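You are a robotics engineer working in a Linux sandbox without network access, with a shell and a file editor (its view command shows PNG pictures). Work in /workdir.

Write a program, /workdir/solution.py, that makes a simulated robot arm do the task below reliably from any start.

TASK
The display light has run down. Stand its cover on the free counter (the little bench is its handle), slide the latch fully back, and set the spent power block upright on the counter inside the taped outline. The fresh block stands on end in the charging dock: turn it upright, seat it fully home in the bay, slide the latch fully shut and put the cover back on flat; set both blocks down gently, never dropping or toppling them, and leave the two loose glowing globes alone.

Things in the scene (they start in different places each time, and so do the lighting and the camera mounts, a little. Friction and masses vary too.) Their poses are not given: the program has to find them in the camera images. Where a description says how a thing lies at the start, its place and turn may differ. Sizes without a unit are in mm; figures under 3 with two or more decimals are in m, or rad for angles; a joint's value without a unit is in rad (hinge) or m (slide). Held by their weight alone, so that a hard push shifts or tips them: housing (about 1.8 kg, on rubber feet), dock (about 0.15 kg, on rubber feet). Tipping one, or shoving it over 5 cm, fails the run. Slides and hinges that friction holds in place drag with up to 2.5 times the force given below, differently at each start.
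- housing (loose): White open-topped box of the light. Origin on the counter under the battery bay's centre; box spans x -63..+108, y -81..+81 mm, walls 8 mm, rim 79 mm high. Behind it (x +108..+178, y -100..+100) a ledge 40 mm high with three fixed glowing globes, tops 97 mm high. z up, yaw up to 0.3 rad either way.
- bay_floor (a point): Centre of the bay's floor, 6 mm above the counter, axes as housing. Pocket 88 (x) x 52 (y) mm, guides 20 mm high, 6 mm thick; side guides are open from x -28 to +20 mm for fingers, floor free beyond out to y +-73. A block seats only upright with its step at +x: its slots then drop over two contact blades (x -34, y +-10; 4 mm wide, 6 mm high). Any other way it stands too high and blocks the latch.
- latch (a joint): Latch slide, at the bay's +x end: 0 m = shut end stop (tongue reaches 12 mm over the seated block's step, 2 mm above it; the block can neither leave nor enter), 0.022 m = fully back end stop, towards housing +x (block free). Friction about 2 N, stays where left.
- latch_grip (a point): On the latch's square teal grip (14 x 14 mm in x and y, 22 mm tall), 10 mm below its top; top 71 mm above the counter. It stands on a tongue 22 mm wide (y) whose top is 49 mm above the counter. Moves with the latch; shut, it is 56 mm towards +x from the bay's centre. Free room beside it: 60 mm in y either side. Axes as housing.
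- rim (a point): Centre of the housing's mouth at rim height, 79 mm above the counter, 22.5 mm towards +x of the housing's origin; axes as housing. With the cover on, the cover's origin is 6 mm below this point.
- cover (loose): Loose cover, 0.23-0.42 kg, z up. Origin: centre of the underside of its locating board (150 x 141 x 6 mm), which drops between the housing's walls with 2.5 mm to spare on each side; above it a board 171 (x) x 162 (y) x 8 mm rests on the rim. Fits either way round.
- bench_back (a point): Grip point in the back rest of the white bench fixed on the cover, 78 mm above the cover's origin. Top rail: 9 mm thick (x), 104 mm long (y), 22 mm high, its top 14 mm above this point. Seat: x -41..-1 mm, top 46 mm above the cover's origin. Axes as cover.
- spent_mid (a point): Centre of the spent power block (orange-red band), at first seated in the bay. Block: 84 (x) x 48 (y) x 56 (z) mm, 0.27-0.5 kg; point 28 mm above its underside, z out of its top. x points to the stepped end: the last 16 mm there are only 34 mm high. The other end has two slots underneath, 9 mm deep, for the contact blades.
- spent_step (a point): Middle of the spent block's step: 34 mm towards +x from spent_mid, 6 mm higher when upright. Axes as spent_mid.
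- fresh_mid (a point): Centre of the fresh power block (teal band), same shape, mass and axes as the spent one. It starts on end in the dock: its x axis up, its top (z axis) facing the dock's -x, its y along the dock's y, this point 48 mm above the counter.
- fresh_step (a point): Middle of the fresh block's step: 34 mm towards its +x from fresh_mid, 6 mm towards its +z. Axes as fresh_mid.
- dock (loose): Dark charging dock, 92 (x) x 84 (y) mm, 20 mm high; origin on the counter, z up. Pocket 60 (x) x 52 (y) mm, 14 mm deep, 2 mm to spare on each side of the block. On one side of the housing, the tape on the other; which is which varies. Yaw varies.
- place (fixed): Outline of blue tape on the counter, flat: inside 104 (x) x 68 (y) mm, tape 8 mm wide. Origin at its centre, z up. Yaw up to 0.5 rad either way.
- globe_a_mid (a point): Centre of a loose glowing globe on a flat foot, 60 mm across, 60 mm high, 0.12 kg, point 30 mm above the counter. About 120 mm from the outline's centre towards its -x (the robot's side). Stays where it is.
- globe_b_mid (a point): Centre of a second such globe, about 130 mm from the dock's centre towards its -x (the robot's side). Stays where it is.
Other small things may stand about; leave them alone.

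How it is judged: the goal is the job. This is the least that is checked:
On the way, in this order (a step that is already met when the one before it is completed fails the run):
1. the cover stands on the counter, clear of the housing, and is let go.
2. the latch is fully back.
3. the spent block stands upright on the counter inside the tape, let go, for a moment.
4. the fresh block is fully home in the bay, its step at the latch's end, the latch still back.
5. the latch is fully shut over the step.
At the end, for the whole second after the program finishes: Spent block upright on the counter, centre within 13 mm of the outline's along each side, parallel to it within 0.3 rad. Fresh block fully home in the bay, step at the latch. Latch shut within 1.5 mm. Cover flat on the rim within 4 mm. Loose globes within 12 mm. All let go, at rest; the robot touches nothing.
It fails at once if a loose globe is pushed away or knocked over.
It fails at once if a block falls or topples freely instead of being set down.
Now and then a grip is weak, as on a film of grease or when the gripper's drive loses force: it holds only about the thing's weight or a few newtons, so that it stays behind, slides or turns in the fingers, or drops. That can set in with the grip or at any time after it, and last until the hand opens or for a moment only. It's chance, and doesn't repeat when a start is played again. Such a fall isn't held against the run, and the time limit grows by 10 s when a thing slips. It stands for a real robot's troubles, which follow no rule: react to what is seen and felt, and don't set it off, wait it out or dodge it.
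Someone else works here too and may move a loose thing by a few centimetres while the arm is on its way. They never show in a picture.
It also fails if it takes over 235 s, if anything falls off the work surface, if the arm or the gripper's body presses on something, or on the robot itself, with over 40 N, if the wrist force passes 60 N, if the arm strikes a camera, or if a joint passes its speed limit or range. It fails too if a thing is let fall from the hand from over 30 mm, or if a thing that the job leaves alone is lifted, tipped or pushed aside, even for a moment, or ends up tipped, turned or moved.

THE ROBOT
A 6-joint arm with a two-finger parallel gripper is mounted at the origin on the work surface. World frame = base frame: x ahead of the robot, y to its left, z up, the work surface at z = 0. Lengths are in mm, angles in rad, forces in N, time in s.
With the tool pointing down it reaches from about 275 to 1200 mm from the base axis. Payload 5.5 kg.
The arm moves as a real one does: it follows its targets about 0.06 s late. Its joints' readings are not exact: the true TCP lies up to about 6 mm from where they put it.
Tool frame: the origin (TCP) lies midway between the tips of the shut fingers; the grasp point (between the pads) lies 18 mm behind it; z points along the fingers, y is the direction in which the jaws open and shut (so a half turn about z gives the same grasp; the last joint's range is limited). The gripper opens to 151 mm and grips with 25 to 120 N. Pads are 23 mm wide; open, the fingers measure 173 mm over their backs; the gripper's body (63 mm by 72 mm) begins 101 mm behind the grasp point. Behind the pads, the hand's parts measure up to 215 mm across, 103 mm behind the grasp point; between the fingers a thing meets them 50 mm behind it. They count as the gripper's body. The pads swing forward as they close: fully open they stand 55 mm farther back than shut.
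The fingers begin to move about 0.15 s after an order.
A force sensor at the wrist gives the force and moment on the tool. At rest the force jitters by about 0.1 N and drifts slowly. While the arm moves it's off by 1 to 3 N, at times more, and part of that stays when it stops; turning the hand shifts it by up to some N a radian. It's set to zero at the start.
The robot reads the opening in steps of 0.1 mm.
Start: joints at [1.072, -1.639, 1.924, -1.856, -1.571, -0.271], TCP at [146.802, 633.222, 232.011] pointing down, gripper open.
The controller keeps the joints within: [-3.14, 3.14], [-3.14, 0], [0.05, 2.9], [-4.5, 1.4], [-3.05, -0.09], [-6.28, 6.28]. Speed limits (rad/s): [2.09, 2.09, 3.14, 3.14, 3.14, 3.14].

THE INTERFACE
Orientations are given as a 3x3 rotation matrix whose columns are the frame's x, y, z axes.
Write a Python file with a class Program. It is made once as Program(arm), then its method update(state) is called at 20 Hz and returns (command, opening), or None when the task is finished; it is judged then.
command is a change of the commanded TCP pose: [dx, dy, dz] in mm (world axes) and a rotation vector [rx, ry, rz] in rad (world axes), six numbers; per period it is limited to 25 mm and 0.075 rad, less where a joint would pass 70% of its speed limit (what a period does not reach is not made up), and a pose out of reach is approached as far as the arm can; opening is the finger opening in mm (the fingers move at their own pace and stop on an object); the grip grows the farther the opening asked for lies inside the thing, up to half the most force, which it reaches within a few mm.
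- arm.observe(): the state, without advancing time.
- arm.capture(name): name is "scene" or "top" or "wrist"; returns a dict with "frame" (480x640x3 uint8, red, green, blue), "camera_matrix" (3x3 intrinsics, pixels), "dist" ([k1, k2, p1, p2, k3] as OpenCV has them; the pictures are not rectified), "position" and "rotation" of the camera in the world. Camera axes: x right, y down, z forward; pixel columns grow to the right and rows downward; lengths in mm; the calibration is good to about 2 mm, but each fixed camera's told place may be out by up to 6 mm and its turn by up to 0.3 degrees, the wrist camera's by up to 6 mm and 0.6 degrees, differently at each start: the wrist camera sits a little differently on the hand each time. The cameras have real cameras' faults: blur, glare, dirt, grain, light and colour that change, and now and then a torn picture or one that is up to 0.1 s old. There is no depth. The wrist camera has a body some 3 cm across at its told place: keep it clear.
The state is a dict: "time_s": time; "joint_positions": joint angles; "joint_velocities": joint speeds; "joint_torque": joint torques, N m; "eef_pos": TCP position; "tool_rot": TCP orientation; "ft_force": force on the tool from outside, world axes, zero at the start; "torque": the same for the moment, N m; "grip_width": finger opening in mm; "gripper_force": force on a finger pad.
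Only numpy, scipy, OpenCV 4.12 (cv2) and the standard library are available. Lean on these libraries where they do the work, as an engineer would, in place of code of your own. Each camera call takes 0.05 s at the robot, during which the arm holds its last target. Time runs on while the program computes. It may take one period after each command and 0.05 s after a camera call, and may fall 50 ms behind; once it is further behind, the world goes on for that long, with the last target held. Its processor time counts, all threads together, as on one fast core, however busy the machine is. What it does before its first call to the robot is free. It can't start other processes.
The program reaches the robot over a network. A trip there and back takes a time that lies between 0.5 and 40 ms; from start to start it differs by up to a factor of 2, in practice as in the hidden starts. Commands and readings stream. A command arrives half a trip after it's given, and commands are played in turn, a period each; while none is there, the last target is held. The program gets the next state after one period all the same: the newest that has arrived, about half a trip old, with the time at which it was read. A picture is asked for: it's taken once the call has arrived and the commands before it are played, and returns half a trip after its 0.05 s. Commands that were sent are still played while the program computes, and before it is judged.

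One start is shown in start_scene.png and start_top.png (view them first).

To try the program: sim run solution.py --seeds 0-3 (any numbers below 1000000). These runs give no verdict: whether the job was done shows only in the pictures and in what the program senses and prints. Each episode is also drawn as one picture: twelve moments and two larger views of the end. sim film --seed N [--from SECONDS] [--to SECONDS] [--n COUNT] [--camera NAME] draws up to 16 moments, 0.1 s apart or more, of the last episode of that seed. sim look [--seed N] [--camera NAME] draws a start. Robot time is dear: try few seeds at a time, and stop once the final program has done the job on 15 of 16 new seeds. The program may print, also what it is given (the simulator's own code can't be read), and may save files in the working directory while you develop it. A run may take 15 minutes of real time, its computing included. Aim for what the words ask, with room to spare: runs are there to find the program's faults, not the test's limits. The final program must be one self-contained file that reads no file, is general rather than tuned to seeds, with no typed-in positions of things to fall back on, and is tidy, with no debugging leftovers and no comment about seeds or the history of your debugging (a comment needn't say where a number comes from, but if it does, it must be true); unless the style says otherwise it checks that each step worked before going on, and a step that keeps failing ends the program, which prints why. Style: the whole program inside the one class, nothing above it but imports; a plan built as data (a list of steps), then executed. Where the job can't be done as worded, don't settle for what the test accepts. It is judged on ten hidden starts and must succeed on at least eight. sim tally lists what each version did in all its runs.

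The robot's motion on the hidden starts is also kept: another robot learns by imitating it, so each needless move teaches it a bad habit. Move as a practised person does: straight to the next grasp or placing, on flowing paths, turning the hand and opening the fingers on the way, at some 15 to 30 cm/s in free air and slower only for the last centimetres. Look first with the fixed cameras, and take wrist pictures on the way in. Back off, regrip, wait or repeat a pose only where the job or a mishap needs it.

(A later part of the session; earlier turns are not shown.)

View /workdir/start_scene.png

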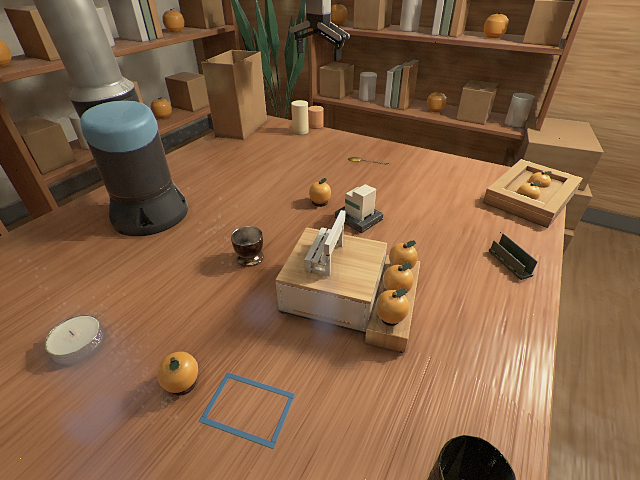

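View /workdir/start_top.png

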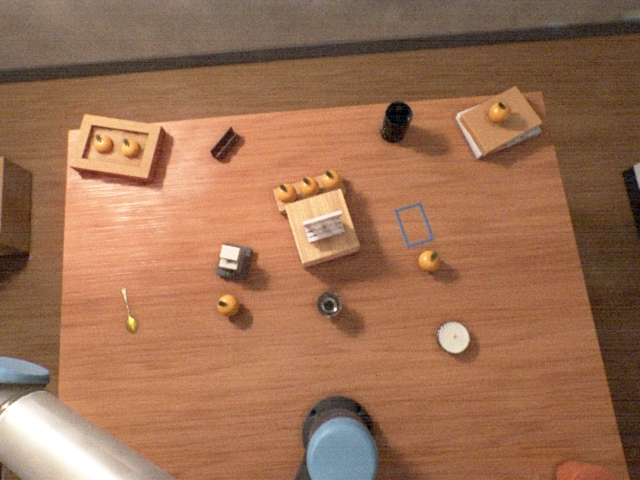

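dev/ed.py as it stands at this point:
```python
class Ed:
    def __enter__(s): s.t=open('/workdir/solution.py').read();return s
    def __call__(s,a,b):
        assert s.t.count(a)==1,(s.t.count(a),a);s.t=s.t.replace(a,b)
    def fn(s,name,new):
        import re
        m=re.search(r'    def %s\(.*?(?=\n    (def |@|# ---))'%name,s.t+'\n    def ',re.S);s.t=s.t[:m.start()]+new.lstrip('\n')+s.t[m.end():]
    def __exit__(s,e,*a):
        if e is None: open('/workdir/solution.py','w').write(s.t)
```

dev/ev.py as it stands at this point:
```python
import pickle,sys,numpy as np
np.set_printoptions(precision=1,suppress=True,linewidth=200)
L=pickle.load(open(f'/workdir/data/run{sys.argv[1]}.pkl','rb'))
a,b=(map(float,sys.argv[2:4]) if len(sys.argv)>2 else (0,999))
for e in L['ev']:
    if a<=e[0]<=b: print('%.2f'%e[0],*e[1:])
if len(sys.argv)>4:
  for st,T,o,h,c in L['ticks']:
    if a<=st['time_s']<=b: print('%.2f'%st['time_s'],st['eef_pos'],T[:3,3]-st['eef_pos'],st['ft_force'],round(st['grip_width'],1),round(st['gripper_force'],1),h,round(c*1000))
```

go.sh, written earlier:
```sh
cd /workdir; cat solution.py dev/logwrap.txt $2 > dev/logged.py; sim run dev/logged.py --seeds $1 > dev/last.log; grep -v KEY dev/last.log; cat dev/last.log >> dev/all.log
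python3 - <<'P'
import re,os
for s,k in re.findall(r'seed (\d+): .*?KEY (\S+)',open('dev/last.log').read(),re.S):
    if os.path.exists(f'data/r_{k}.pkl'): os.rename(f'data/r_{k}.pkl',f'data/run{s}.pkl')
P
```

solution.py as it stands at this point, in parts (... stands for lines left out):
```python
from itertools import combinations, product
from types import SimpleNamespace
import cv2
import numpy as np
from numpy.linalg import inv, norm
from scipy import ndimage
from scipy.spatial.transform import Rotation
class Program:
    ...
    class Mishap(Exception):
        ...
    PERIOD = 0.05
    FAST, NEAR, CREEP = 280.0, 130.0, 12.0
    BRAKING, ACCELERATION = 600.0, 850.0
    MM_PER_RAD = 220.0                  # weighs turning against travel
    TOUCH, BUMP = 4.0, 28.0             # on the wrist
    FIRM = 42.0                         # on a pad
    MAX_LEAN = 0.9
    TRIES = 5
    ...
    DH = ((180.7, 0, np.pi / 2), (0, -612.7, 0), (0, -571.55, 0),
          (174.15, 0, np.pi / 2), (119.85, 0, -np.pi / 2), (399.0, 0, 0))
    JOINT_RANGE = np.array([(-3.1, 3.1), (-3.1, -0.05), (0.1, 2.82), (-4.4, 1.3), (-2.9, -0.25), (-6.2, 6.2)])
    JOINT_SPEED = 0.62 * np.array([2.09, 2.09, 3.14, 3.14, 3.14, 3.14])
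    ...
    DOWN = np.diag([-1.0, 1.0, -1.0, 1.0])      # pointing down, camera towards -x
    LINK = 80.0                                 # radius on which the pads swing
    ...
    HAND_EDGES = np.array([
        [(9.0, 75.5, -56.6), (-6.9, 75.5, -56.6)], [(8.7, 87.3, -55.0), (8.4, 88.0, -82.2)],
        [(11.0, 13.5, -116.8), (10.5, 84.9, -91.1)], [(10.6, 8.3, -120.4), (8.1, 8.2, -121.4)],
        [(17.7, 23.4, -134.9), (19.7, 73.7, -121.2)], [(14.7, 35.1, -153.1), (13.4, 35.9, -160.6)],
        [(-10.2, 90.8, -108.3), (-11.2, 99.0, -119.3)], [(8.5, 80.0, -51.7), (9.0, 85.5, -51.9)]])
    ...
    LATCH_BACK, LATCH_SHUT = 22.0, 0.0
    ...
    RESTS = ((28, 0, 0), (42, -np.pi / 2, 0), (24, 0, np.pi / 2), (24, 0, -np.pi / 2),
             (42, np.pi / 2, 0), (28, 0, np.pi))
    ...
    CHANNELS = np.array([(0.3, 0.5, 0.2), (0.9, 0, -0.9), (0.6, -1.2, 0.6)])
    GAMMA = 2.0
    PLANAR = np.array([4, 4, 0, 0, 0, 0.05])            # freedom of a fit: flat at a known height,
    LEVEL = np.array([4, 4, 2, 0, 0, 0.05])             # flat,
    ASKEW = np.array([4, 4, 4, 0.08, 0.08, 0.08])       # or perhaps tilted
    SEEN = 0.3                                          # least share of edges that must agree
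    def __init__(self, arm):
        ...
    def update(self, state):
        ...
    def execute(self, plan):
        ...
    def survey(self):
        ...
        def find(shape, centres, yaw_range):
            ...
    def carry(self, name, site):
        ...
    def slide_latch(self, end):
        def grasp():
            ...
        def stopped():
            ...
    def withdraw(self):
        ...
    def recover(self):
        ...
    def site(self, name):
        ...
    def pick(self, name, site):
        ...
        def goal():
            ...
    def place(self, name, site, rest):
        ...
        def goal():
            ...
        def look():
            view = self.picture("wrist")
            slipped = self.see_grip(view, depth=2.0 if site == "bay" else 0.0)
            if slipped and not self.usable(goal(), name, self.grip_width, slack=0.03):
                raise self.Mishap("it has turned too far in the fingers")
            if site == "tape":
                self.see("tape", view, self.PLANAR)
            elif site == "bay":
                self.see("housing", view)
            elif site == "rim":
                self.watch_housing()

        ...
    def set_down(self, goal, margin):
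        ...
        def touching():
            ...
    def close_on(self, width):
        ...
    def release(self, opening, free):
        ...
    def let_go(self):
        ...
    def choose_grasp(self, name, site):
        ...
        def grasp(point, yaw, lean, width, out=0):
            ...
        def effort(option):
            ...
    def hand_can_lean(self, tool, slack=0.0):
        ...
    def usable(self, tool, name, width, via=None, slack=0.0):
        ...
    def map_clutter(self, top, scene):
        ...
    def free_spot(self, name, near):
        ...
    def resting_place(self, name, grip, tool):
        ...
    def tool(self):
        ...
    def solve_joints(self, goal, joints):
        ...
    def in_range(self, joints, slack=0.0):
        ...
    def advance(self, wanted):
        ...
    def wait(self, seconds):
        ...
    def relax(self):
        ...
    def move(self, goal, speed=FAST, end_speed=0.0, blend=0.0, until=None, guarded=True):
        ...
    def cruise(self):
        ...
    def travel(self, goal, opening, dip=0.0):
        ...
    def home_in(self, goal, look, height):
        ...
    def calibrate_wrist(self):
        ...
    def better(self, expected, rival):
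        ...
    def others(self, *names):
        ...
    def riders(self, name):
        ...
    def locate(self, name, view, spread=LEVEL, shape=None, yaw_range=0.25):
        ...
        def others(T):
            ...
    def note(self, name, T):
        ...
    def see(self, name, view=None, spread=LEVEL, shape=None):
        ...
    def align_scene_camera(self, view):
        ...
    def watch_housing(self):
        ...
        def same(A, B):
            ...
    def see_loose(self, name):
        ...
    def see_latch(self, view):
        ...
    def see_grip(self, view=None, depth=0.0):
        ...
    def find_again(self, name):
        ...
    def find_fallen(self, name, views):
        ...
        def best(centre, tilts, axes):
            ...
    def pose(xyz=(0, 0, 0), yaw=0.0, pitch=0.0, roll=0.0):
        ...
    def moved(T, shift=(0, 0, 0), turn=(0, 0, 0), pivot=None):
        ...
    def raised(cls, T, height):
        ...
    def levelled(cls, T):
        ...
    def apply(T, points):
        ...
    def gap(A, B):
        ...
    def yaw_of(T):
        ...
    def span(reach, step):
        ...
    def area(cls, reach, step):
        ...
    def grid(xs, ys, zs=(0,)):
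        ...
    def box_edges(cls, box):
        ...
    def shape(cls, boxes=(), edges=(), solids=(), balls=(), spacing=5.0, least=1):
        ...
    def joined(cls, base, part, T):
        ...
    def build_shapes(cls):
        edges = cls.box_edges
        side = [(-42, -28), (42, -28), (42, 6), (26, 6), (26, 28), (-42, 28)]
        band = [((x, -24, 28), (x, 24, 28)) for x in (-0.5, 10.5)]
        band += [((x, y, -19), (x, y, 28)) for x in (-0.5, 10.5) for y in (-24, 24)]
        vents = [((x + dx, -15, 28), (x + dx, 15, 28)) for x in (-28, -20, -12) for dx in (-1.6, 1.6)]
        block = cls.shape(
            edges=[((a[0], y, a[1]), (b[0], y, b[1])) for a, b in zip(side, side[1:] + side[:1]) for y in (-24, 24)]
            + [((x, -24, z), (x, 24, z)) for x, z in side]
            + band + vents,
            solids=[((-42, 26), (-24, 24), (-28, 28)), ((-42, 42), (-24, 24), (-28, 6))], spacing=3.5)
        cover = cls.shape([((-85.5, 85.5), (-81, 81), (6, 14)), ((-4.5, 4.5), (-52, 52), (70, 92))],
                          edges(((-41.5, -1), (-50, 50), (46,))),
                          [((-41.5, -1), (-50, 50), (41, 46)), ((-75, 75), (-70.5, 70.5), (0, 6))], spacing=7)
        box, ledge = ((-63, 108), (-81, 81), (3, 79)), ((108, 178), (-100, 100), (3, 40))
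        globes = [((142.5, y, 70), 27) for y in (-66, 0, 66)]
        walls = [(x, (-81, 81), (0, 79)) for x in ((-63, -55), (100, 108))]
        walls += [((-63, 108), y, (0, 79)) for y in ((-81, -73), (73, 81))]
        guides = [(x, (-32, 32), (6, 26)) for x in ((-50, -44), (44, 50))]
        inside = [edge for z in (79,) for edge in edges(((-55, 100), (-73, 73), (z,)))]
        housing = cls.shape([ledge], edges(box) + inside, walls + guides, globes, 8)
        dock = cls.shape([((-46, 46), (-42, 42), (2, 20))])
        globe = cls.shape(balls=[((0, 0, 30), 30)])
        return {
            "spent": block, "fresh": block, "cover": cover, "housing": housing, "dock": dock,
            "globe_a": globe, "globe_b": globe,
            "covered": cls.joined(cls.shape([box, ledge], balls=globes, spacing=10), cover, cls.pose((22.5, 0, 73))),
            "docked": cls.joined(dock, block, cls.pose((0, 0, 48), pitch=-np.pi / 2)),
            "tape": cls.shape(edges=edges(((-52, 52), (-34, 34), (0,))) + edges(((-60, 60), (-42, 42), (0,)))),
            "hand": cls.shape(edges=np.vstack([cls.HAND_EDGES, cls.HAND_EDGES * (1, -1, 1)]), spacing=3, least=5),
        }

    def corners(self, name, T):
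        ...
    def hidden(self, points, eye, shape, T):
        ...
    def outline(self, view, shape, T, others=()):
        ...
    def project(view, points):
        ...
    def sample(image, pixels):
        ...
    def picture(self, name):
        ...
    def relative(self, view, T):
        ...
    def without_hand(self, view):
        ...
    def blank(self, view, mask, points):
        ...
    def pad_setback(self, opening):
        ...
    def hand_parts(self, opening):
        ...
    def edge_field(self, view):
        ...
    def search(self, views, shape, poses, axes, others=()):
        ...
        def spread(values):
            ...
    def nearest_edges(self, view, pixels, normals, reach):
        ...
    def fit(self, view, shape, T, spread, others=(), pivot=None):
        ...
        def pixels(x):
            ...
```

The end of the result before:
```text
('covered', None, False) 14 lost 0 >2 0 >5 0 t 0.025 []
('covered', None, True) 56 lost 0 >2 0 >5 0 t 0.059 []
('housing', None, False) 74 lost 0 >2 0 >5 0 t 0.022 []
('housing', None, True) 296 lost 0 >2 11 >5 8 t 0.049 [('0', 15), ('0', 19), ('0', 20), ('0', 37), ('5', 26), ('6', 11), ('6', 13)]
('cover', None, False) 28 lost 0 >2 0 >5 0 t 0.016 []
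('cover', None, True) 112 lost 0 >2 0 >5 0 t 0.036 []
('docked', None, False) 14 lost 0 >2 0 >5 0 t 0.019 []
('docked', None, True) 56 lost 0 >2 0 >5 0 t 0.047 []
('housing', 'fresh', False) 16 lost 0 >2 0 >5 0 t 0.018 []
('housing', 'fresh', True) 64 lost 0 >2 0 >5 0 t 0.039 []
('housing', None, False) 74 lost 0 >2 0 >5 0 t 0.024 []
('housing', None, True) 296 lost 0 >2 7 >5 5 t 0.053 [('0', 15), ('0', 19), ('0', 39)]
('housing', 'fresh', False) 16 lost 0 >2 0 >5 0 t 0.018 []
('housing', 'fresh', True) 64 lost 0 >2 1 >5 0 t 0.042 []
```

```bash
cd /workdir/dev; python3 - <<'E'
from ed import Ed
with Ed() as e:
    e('''        inside = [edge for z in (79,) for edge in edges(((-55, 100), (-73, 73), (z,)))]
''','''        mouth = edges(((-55, 100), (-73, 73), (79,)))
''');e("edges(box) + inside","edges(box) + mouth")
E
cat > inj2.txt <<'E'
Base2=Program
class Program(Base2):
    done=set();odd=None
    def site(s,n): return s.odd if n=='odd' else super().site(n)
    def dump(s,name,T):
        g=T@inv(s.grip)
        yield from s.travel(s.raised(g,s.cruise()-s.corners(name,T)[:,2].min()),s.opening)
        yield from s.move(s.raised(g,s.target[2,3]-g[2,3]))
        yield from s.set_down(g,6);yield from s.let_go();yield from s.move(s.raised(s.target,40))
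        s.ev('TRUE',T[:3,3],T[2,:3],T[0,:3])
        s.at[name]=s.pose(T[:3,3]+(20,-40,80));s.lost=name;raise s.Mishap('staged drop')
    def carry(s,name,site):
        if name not in s.done:
            s.done.add(name)
            if name=='cover':
                yield from s.pick(name,site);yield from s.dump(name,s.site('rim')@s.pose((-25,45,6),.2))
            if name=='spent':
                yield from super().carry(name,site)
                s.odd=s.at['tape']@s.pose((30,0,24),.5,0,np.pi/2*np.sign(s.at['tape'][1,3]))
                yield from s.pick(name,'odd');yield from s.dump(name,s.odd)
            yield from s.pick(name,site);yield from s.dump(name,s.site('bay')@s.pose((-4,8,20),.25))
        yield from super().carry(name,site)
    def find_fallen(s,*a):
        f=super().find_fallen(*a);s.ev('FOUND','#%d'%(len(s.L['shots'])-1),f.pose[:3,3],f.pose[2,:3],f.pose[0,:3],f.agree,f.support);return f
E
sh go.sh 13-14 dev/inj2.txt; for s in 13 14; do python3 ev.py $s | grep -E "TRUE|SET|FOUND"; echo; done
```

```text
seed 13: ran (14.3 s, 1.12 s of it while the program computed)
  peaks (forces smoothed over 0.04 s; joint_speed as a share of its limit): {'wrist_N': 15.82, 'joint_speed': 0.28}
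  printed:
    7.3 s, stand the cover on the counter: staged drop
    Traceback (most recent call last):
      File "/workdir/dev/logged.py", line 1023, in update
        try: r=super().update(st)
               ~~~~~~~~~~~~~~^^^^
      File "/workdir/dev/logged.py", line 95, in update
        return next(self.commands, None)
      File "/workdir/dev/logged.py", line 103, in execute
        yield from step(*arguments)
      File "/workdir/dev/logged.py", line 1075, in carry
        yield from super().carry(name,site)
      File "/workdir/dev/logged.py", line 152, in carry
        yield from self.place(name, "counter", lambda: rest)
      File "/workdir/dev/logged.py", line 266, in place
        yield from self.home_in(goal, look, entry + 22)
      File "/workdir/dev/logged.py", line 519, in home_in
        view = look()
      File "/workdir/dev/logged.py", line 253, in look
        slipped = self.see_grip(view, depth=2.0 if site == "bay" else 0.0)
    TypeError: Program.see_grip() got an unexpected keyword argument 'depth'
seed 14: ran (14.72 s, 1.18 s of it while the program computed)
  peaks (forces smoothed over 0.04 s; joint_speed as a share of its limit): {'wrist_N': 14.59, 'joint_speed': 0.27}
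  printed:
    7.6 s, stand the cover on the counter: staged drop
    Traceback (most recent call last):
      File "/workdir/dev/logged.py", line 1023, in update
        try: r=super().update(st)
               ~~~~~~~~~~~~~~^^^^
      File "/workdir/dev/logged.py", line 95, in update
        return next(self.commands, None)
      File "/workdir/dev/logged.py", line 103, in execute
        yield from step(*arguments)
      File "/workdir/dev/logged.py", line 1075, in carry
        yield from super().carry(name,site)
      File "/workdir/dev/logged.py", line 152, in carry
        yield from self.place(name, "counter", lambda: rest)
      File "/workdir/dev/logged.py", line 266, in place
        yield from self.home_in(goal, look, entry + 22)
      File "/workdir/dev/logged.py", line 519, in home_in
        view = look()
      File "/workdir/dev/logged.py", line 253, in look
        slipped = self.see_grip(view, depth=2.0 if site == "bay" else 0.0)
    TypeError: Program.see_grip() got an unexpected keyword argument 'depth'
seed 13 drawn, picture: /workdir/pics/film_37_13.png
seed 14 drawn, picture: /workdir/pics/film_37_14.png
2 run
6.33 SET 0.6 [-7.2 -0.6 13.5]
7.28 TRUE [530.8 121.2  84.5] [0. 0. 1.] [ 1. -0.  0.]
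8.99 FOUND #8 [530.9 120.6  83. ] [ 0. -0.  1.] [ 1.  -0.1 -0. ] 0.8867848396920996 8.875216080589858

6.69 SET 0.5 [-4.8 -0.5  9.8]
7.64 TRUE [603.6  62.5  84.5] [0. 0. 1.] [ 0.9 -0.4  0. ]
9.35 FOUND #8 [603.7  61.9  83.2] [ 0. -0.  1.] [ 0.9 -0.4 -0. ] 0.9360054688151631 9.309814607183782
```

```bash
cd /workdir/dev; sed -i 's/def see_grip(s,\*a)/def see_grip(s,*a,**k)/; s/super().see_grip(\*a)/super().see_grip(*a,**k)/' logwrap.txt; sh go.sh 13-14 dev/inj2.txt; for s in 13 14; do python3 ev.py $s | grep -E "TRUE|SET|FOUND"; echo; done
```

```text
seed 13: ran (44.71 s, 3.12 s of it while the program computed)
  peaks (forces smoothed over 0.04 s; joint_speed as a share of its limit): {'wrist_N': 26.94, 'joint_speed': 0.52}
  printed:
    7.2 s, stand the cover on the counter: staged drop
    31.8 s, set the spent block inside the tape: staged drop
    40.1 s, set the spent block inside the tape: the wrist camera does not find the tape
    40.9 s, set the spent block inside the tape: the wrist camera does not find the tape
    42.1 s, set the spent block inside the tape: the wrist camera does not find the tape
    42.9 s, set the spent block inside the tape: the wrist camera does not find the tape
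    Giving up: could not set the spent block inside the tape in 5 tries.
seed 14: ran (45.64 s, 2.98 s of it while the program computed)
  peaks (forces smoothed over 0.04 s; joint_speed as a share of its limit): {'wrist_N': 23.59, 'joint_speed': 0.62}
  printed:
    7.6 s, stand the cover on the counter: staged drop
    32.8 s, set the spent block inside the tape: staged drop
    41.0 s, set the spent block inside the tape: the wrist camera does not find the tape
    41.8 s, set the spent block inside the tape: the wrist camera does not find the tape
    43.1 s, set the spent block inside the tape: the wrist camera does not find the tape
    43.9 s, set the spent block inside the tape: the wrist camera does not find the tape
    Giving up: could not set the spent block inside the tape in 5 tries.
seed 13 drawn, picture: /workdir/pics/film_39_13.png
seed 14 drawn, picture: /workdir/pics/film_39_14.png
2 run
6.29 SET 0.6 [-7.4 -0.5 13.5]
7.24 TRUE [530.7 121.2  84.3] [0. 0. 1.] [ 1.  -0.1  0. ]
8.96 FOUND #8 [530.8 120.5  83. ] [ 0. -0.  1.] [ 1.  -0.1 -0. ] 0.9040078204673215 9.097786042967694
14.23 SET 1.1 [-3.9 -0.8 10.9]
23.17 SET -0.1 [-2.7 -1.  13.5]
30.77 SET 0.7 [-3.7 -4.4 23.3]
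31.77 TRUE [461.3 285.5  27.9] [0. 1. 0.] [ 0.9 -0.   0.5]
33.79 FOUND #31 [460.4 288.3  31.2] [ 0.  1. -0.] [0.9 0.  0.5] 0.8704688563851404 8.767517969322336

6.72 SET 0.3 [-4.  -1.   8.5]
7.62 TRUE [603.6  62.5  84.5] [0. 0. 1.] [ 0.9 -0.4  0. ]
9.32 FOUND #8 [604.2  62.   83.2] [ 0. -0.  1.] [ 0.9 -0.4 -0. ] 0.9306331314931606 9.27069514257242
14.69 SET -0.2 [-4.  -1.   9.9]
24.22 SET -0.4 [-1.3  2.5  8.9]
31.82 SET 0.6 [-1.2  2.3  6.8]
32.82 TRUE [ 471.2 -316.1   28.5] [ 0. -1.  0.] [ 1.  -0.  -0.3]
34.84 FOUND #31 [ 472.6 -317.9   34.1] [ 0.  -1.  -0.1] [ 1.   0.1 -0.3] 0.8766424950931261 7.319007633648471
```

```bash
cd /workdir/dev; python3 - <<'E'
from ed import Ed
with Ed() as e:
    e('''                self.see("tape", view, self.PLANAR)
''','''                tape = self.locate("tape", view, self.PLANAR, yaw_range=0.1)
                if tape.agree > 0.5:        # it cannot move, so it does no harm if the block hides it
                    self.note("tape", tape.pose)
''')
    e("TRIES = 5","TRIES = 6")
E
sed -i 's/def locate(s,name,view,\*a)/def locate(s,name,view,*a,**k)/; s/super().locate(name,view,\*a)/super().locate(name,view,*a,**k)/' logwrap.txt
sed -i 's/s.pose((-25,45,6),.2)/s.pose((-25,100*np.sign(s.at["tape"][1,3]),6),.2)/' inj2.txt
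sh go.sh 14 dev/inj2.txt; for s in 14; do python3 ev.py $s | grep -E "TRUE|SET|FOUND"; echo; done
```

```text
seed 14: stopped at 49.42 s: the arm or the gripper's body pressed on something with over 40 N (gripper body/arm wrist3 on brass_water_pot_near5_c3) (49.42 s, 9.06 s of it while the program computed)
  peaks (forces smoothed over 0.04 s; joint_speed as a share of its limit): {'wrist_N': 44.13, 'joint_speed': 0.62}
  printed:
    7.9 s, stand the cover on the counter: staged drop
    40.0 s, set the spent block inside the tape: staged drop
seed 14 drawn, picture: /workdir/pics/film_40_14.png
1 run
6.72 SET 0.3 [-4.  -1.   8.5]
7.62 TRUE [603.6  62.5  84.5] [0. 0. 1.] [ 0.9 -0.4  0. ]
9.32 FOUND #8 [604.2  62.   83.2] [ 0. -0.  1.] [ 0.9 -0.4 -0. ] 0.9306331314931606 9.27069514257242
14.69 SET -0.2 [-4.  -1.   9.9]
24.22 SET -0.4 [-1.3  2.5  8.9]
31.82 SET 0.6 [-1.2  2.3  6.8]
32.82 TRUE [ 471.2 -316.1   28.5] [ 0. -1.  0.] [ 1.  -0.  -0.3]
34.84 FOUND #31 [ 472.6 -317.9   34.1] [ 0.  -1.  -0.1] [ 1.   0.1 -0.3] 0.8766424950931261 7.319007633648471
```

View /workdir/pics/film_40_14.png

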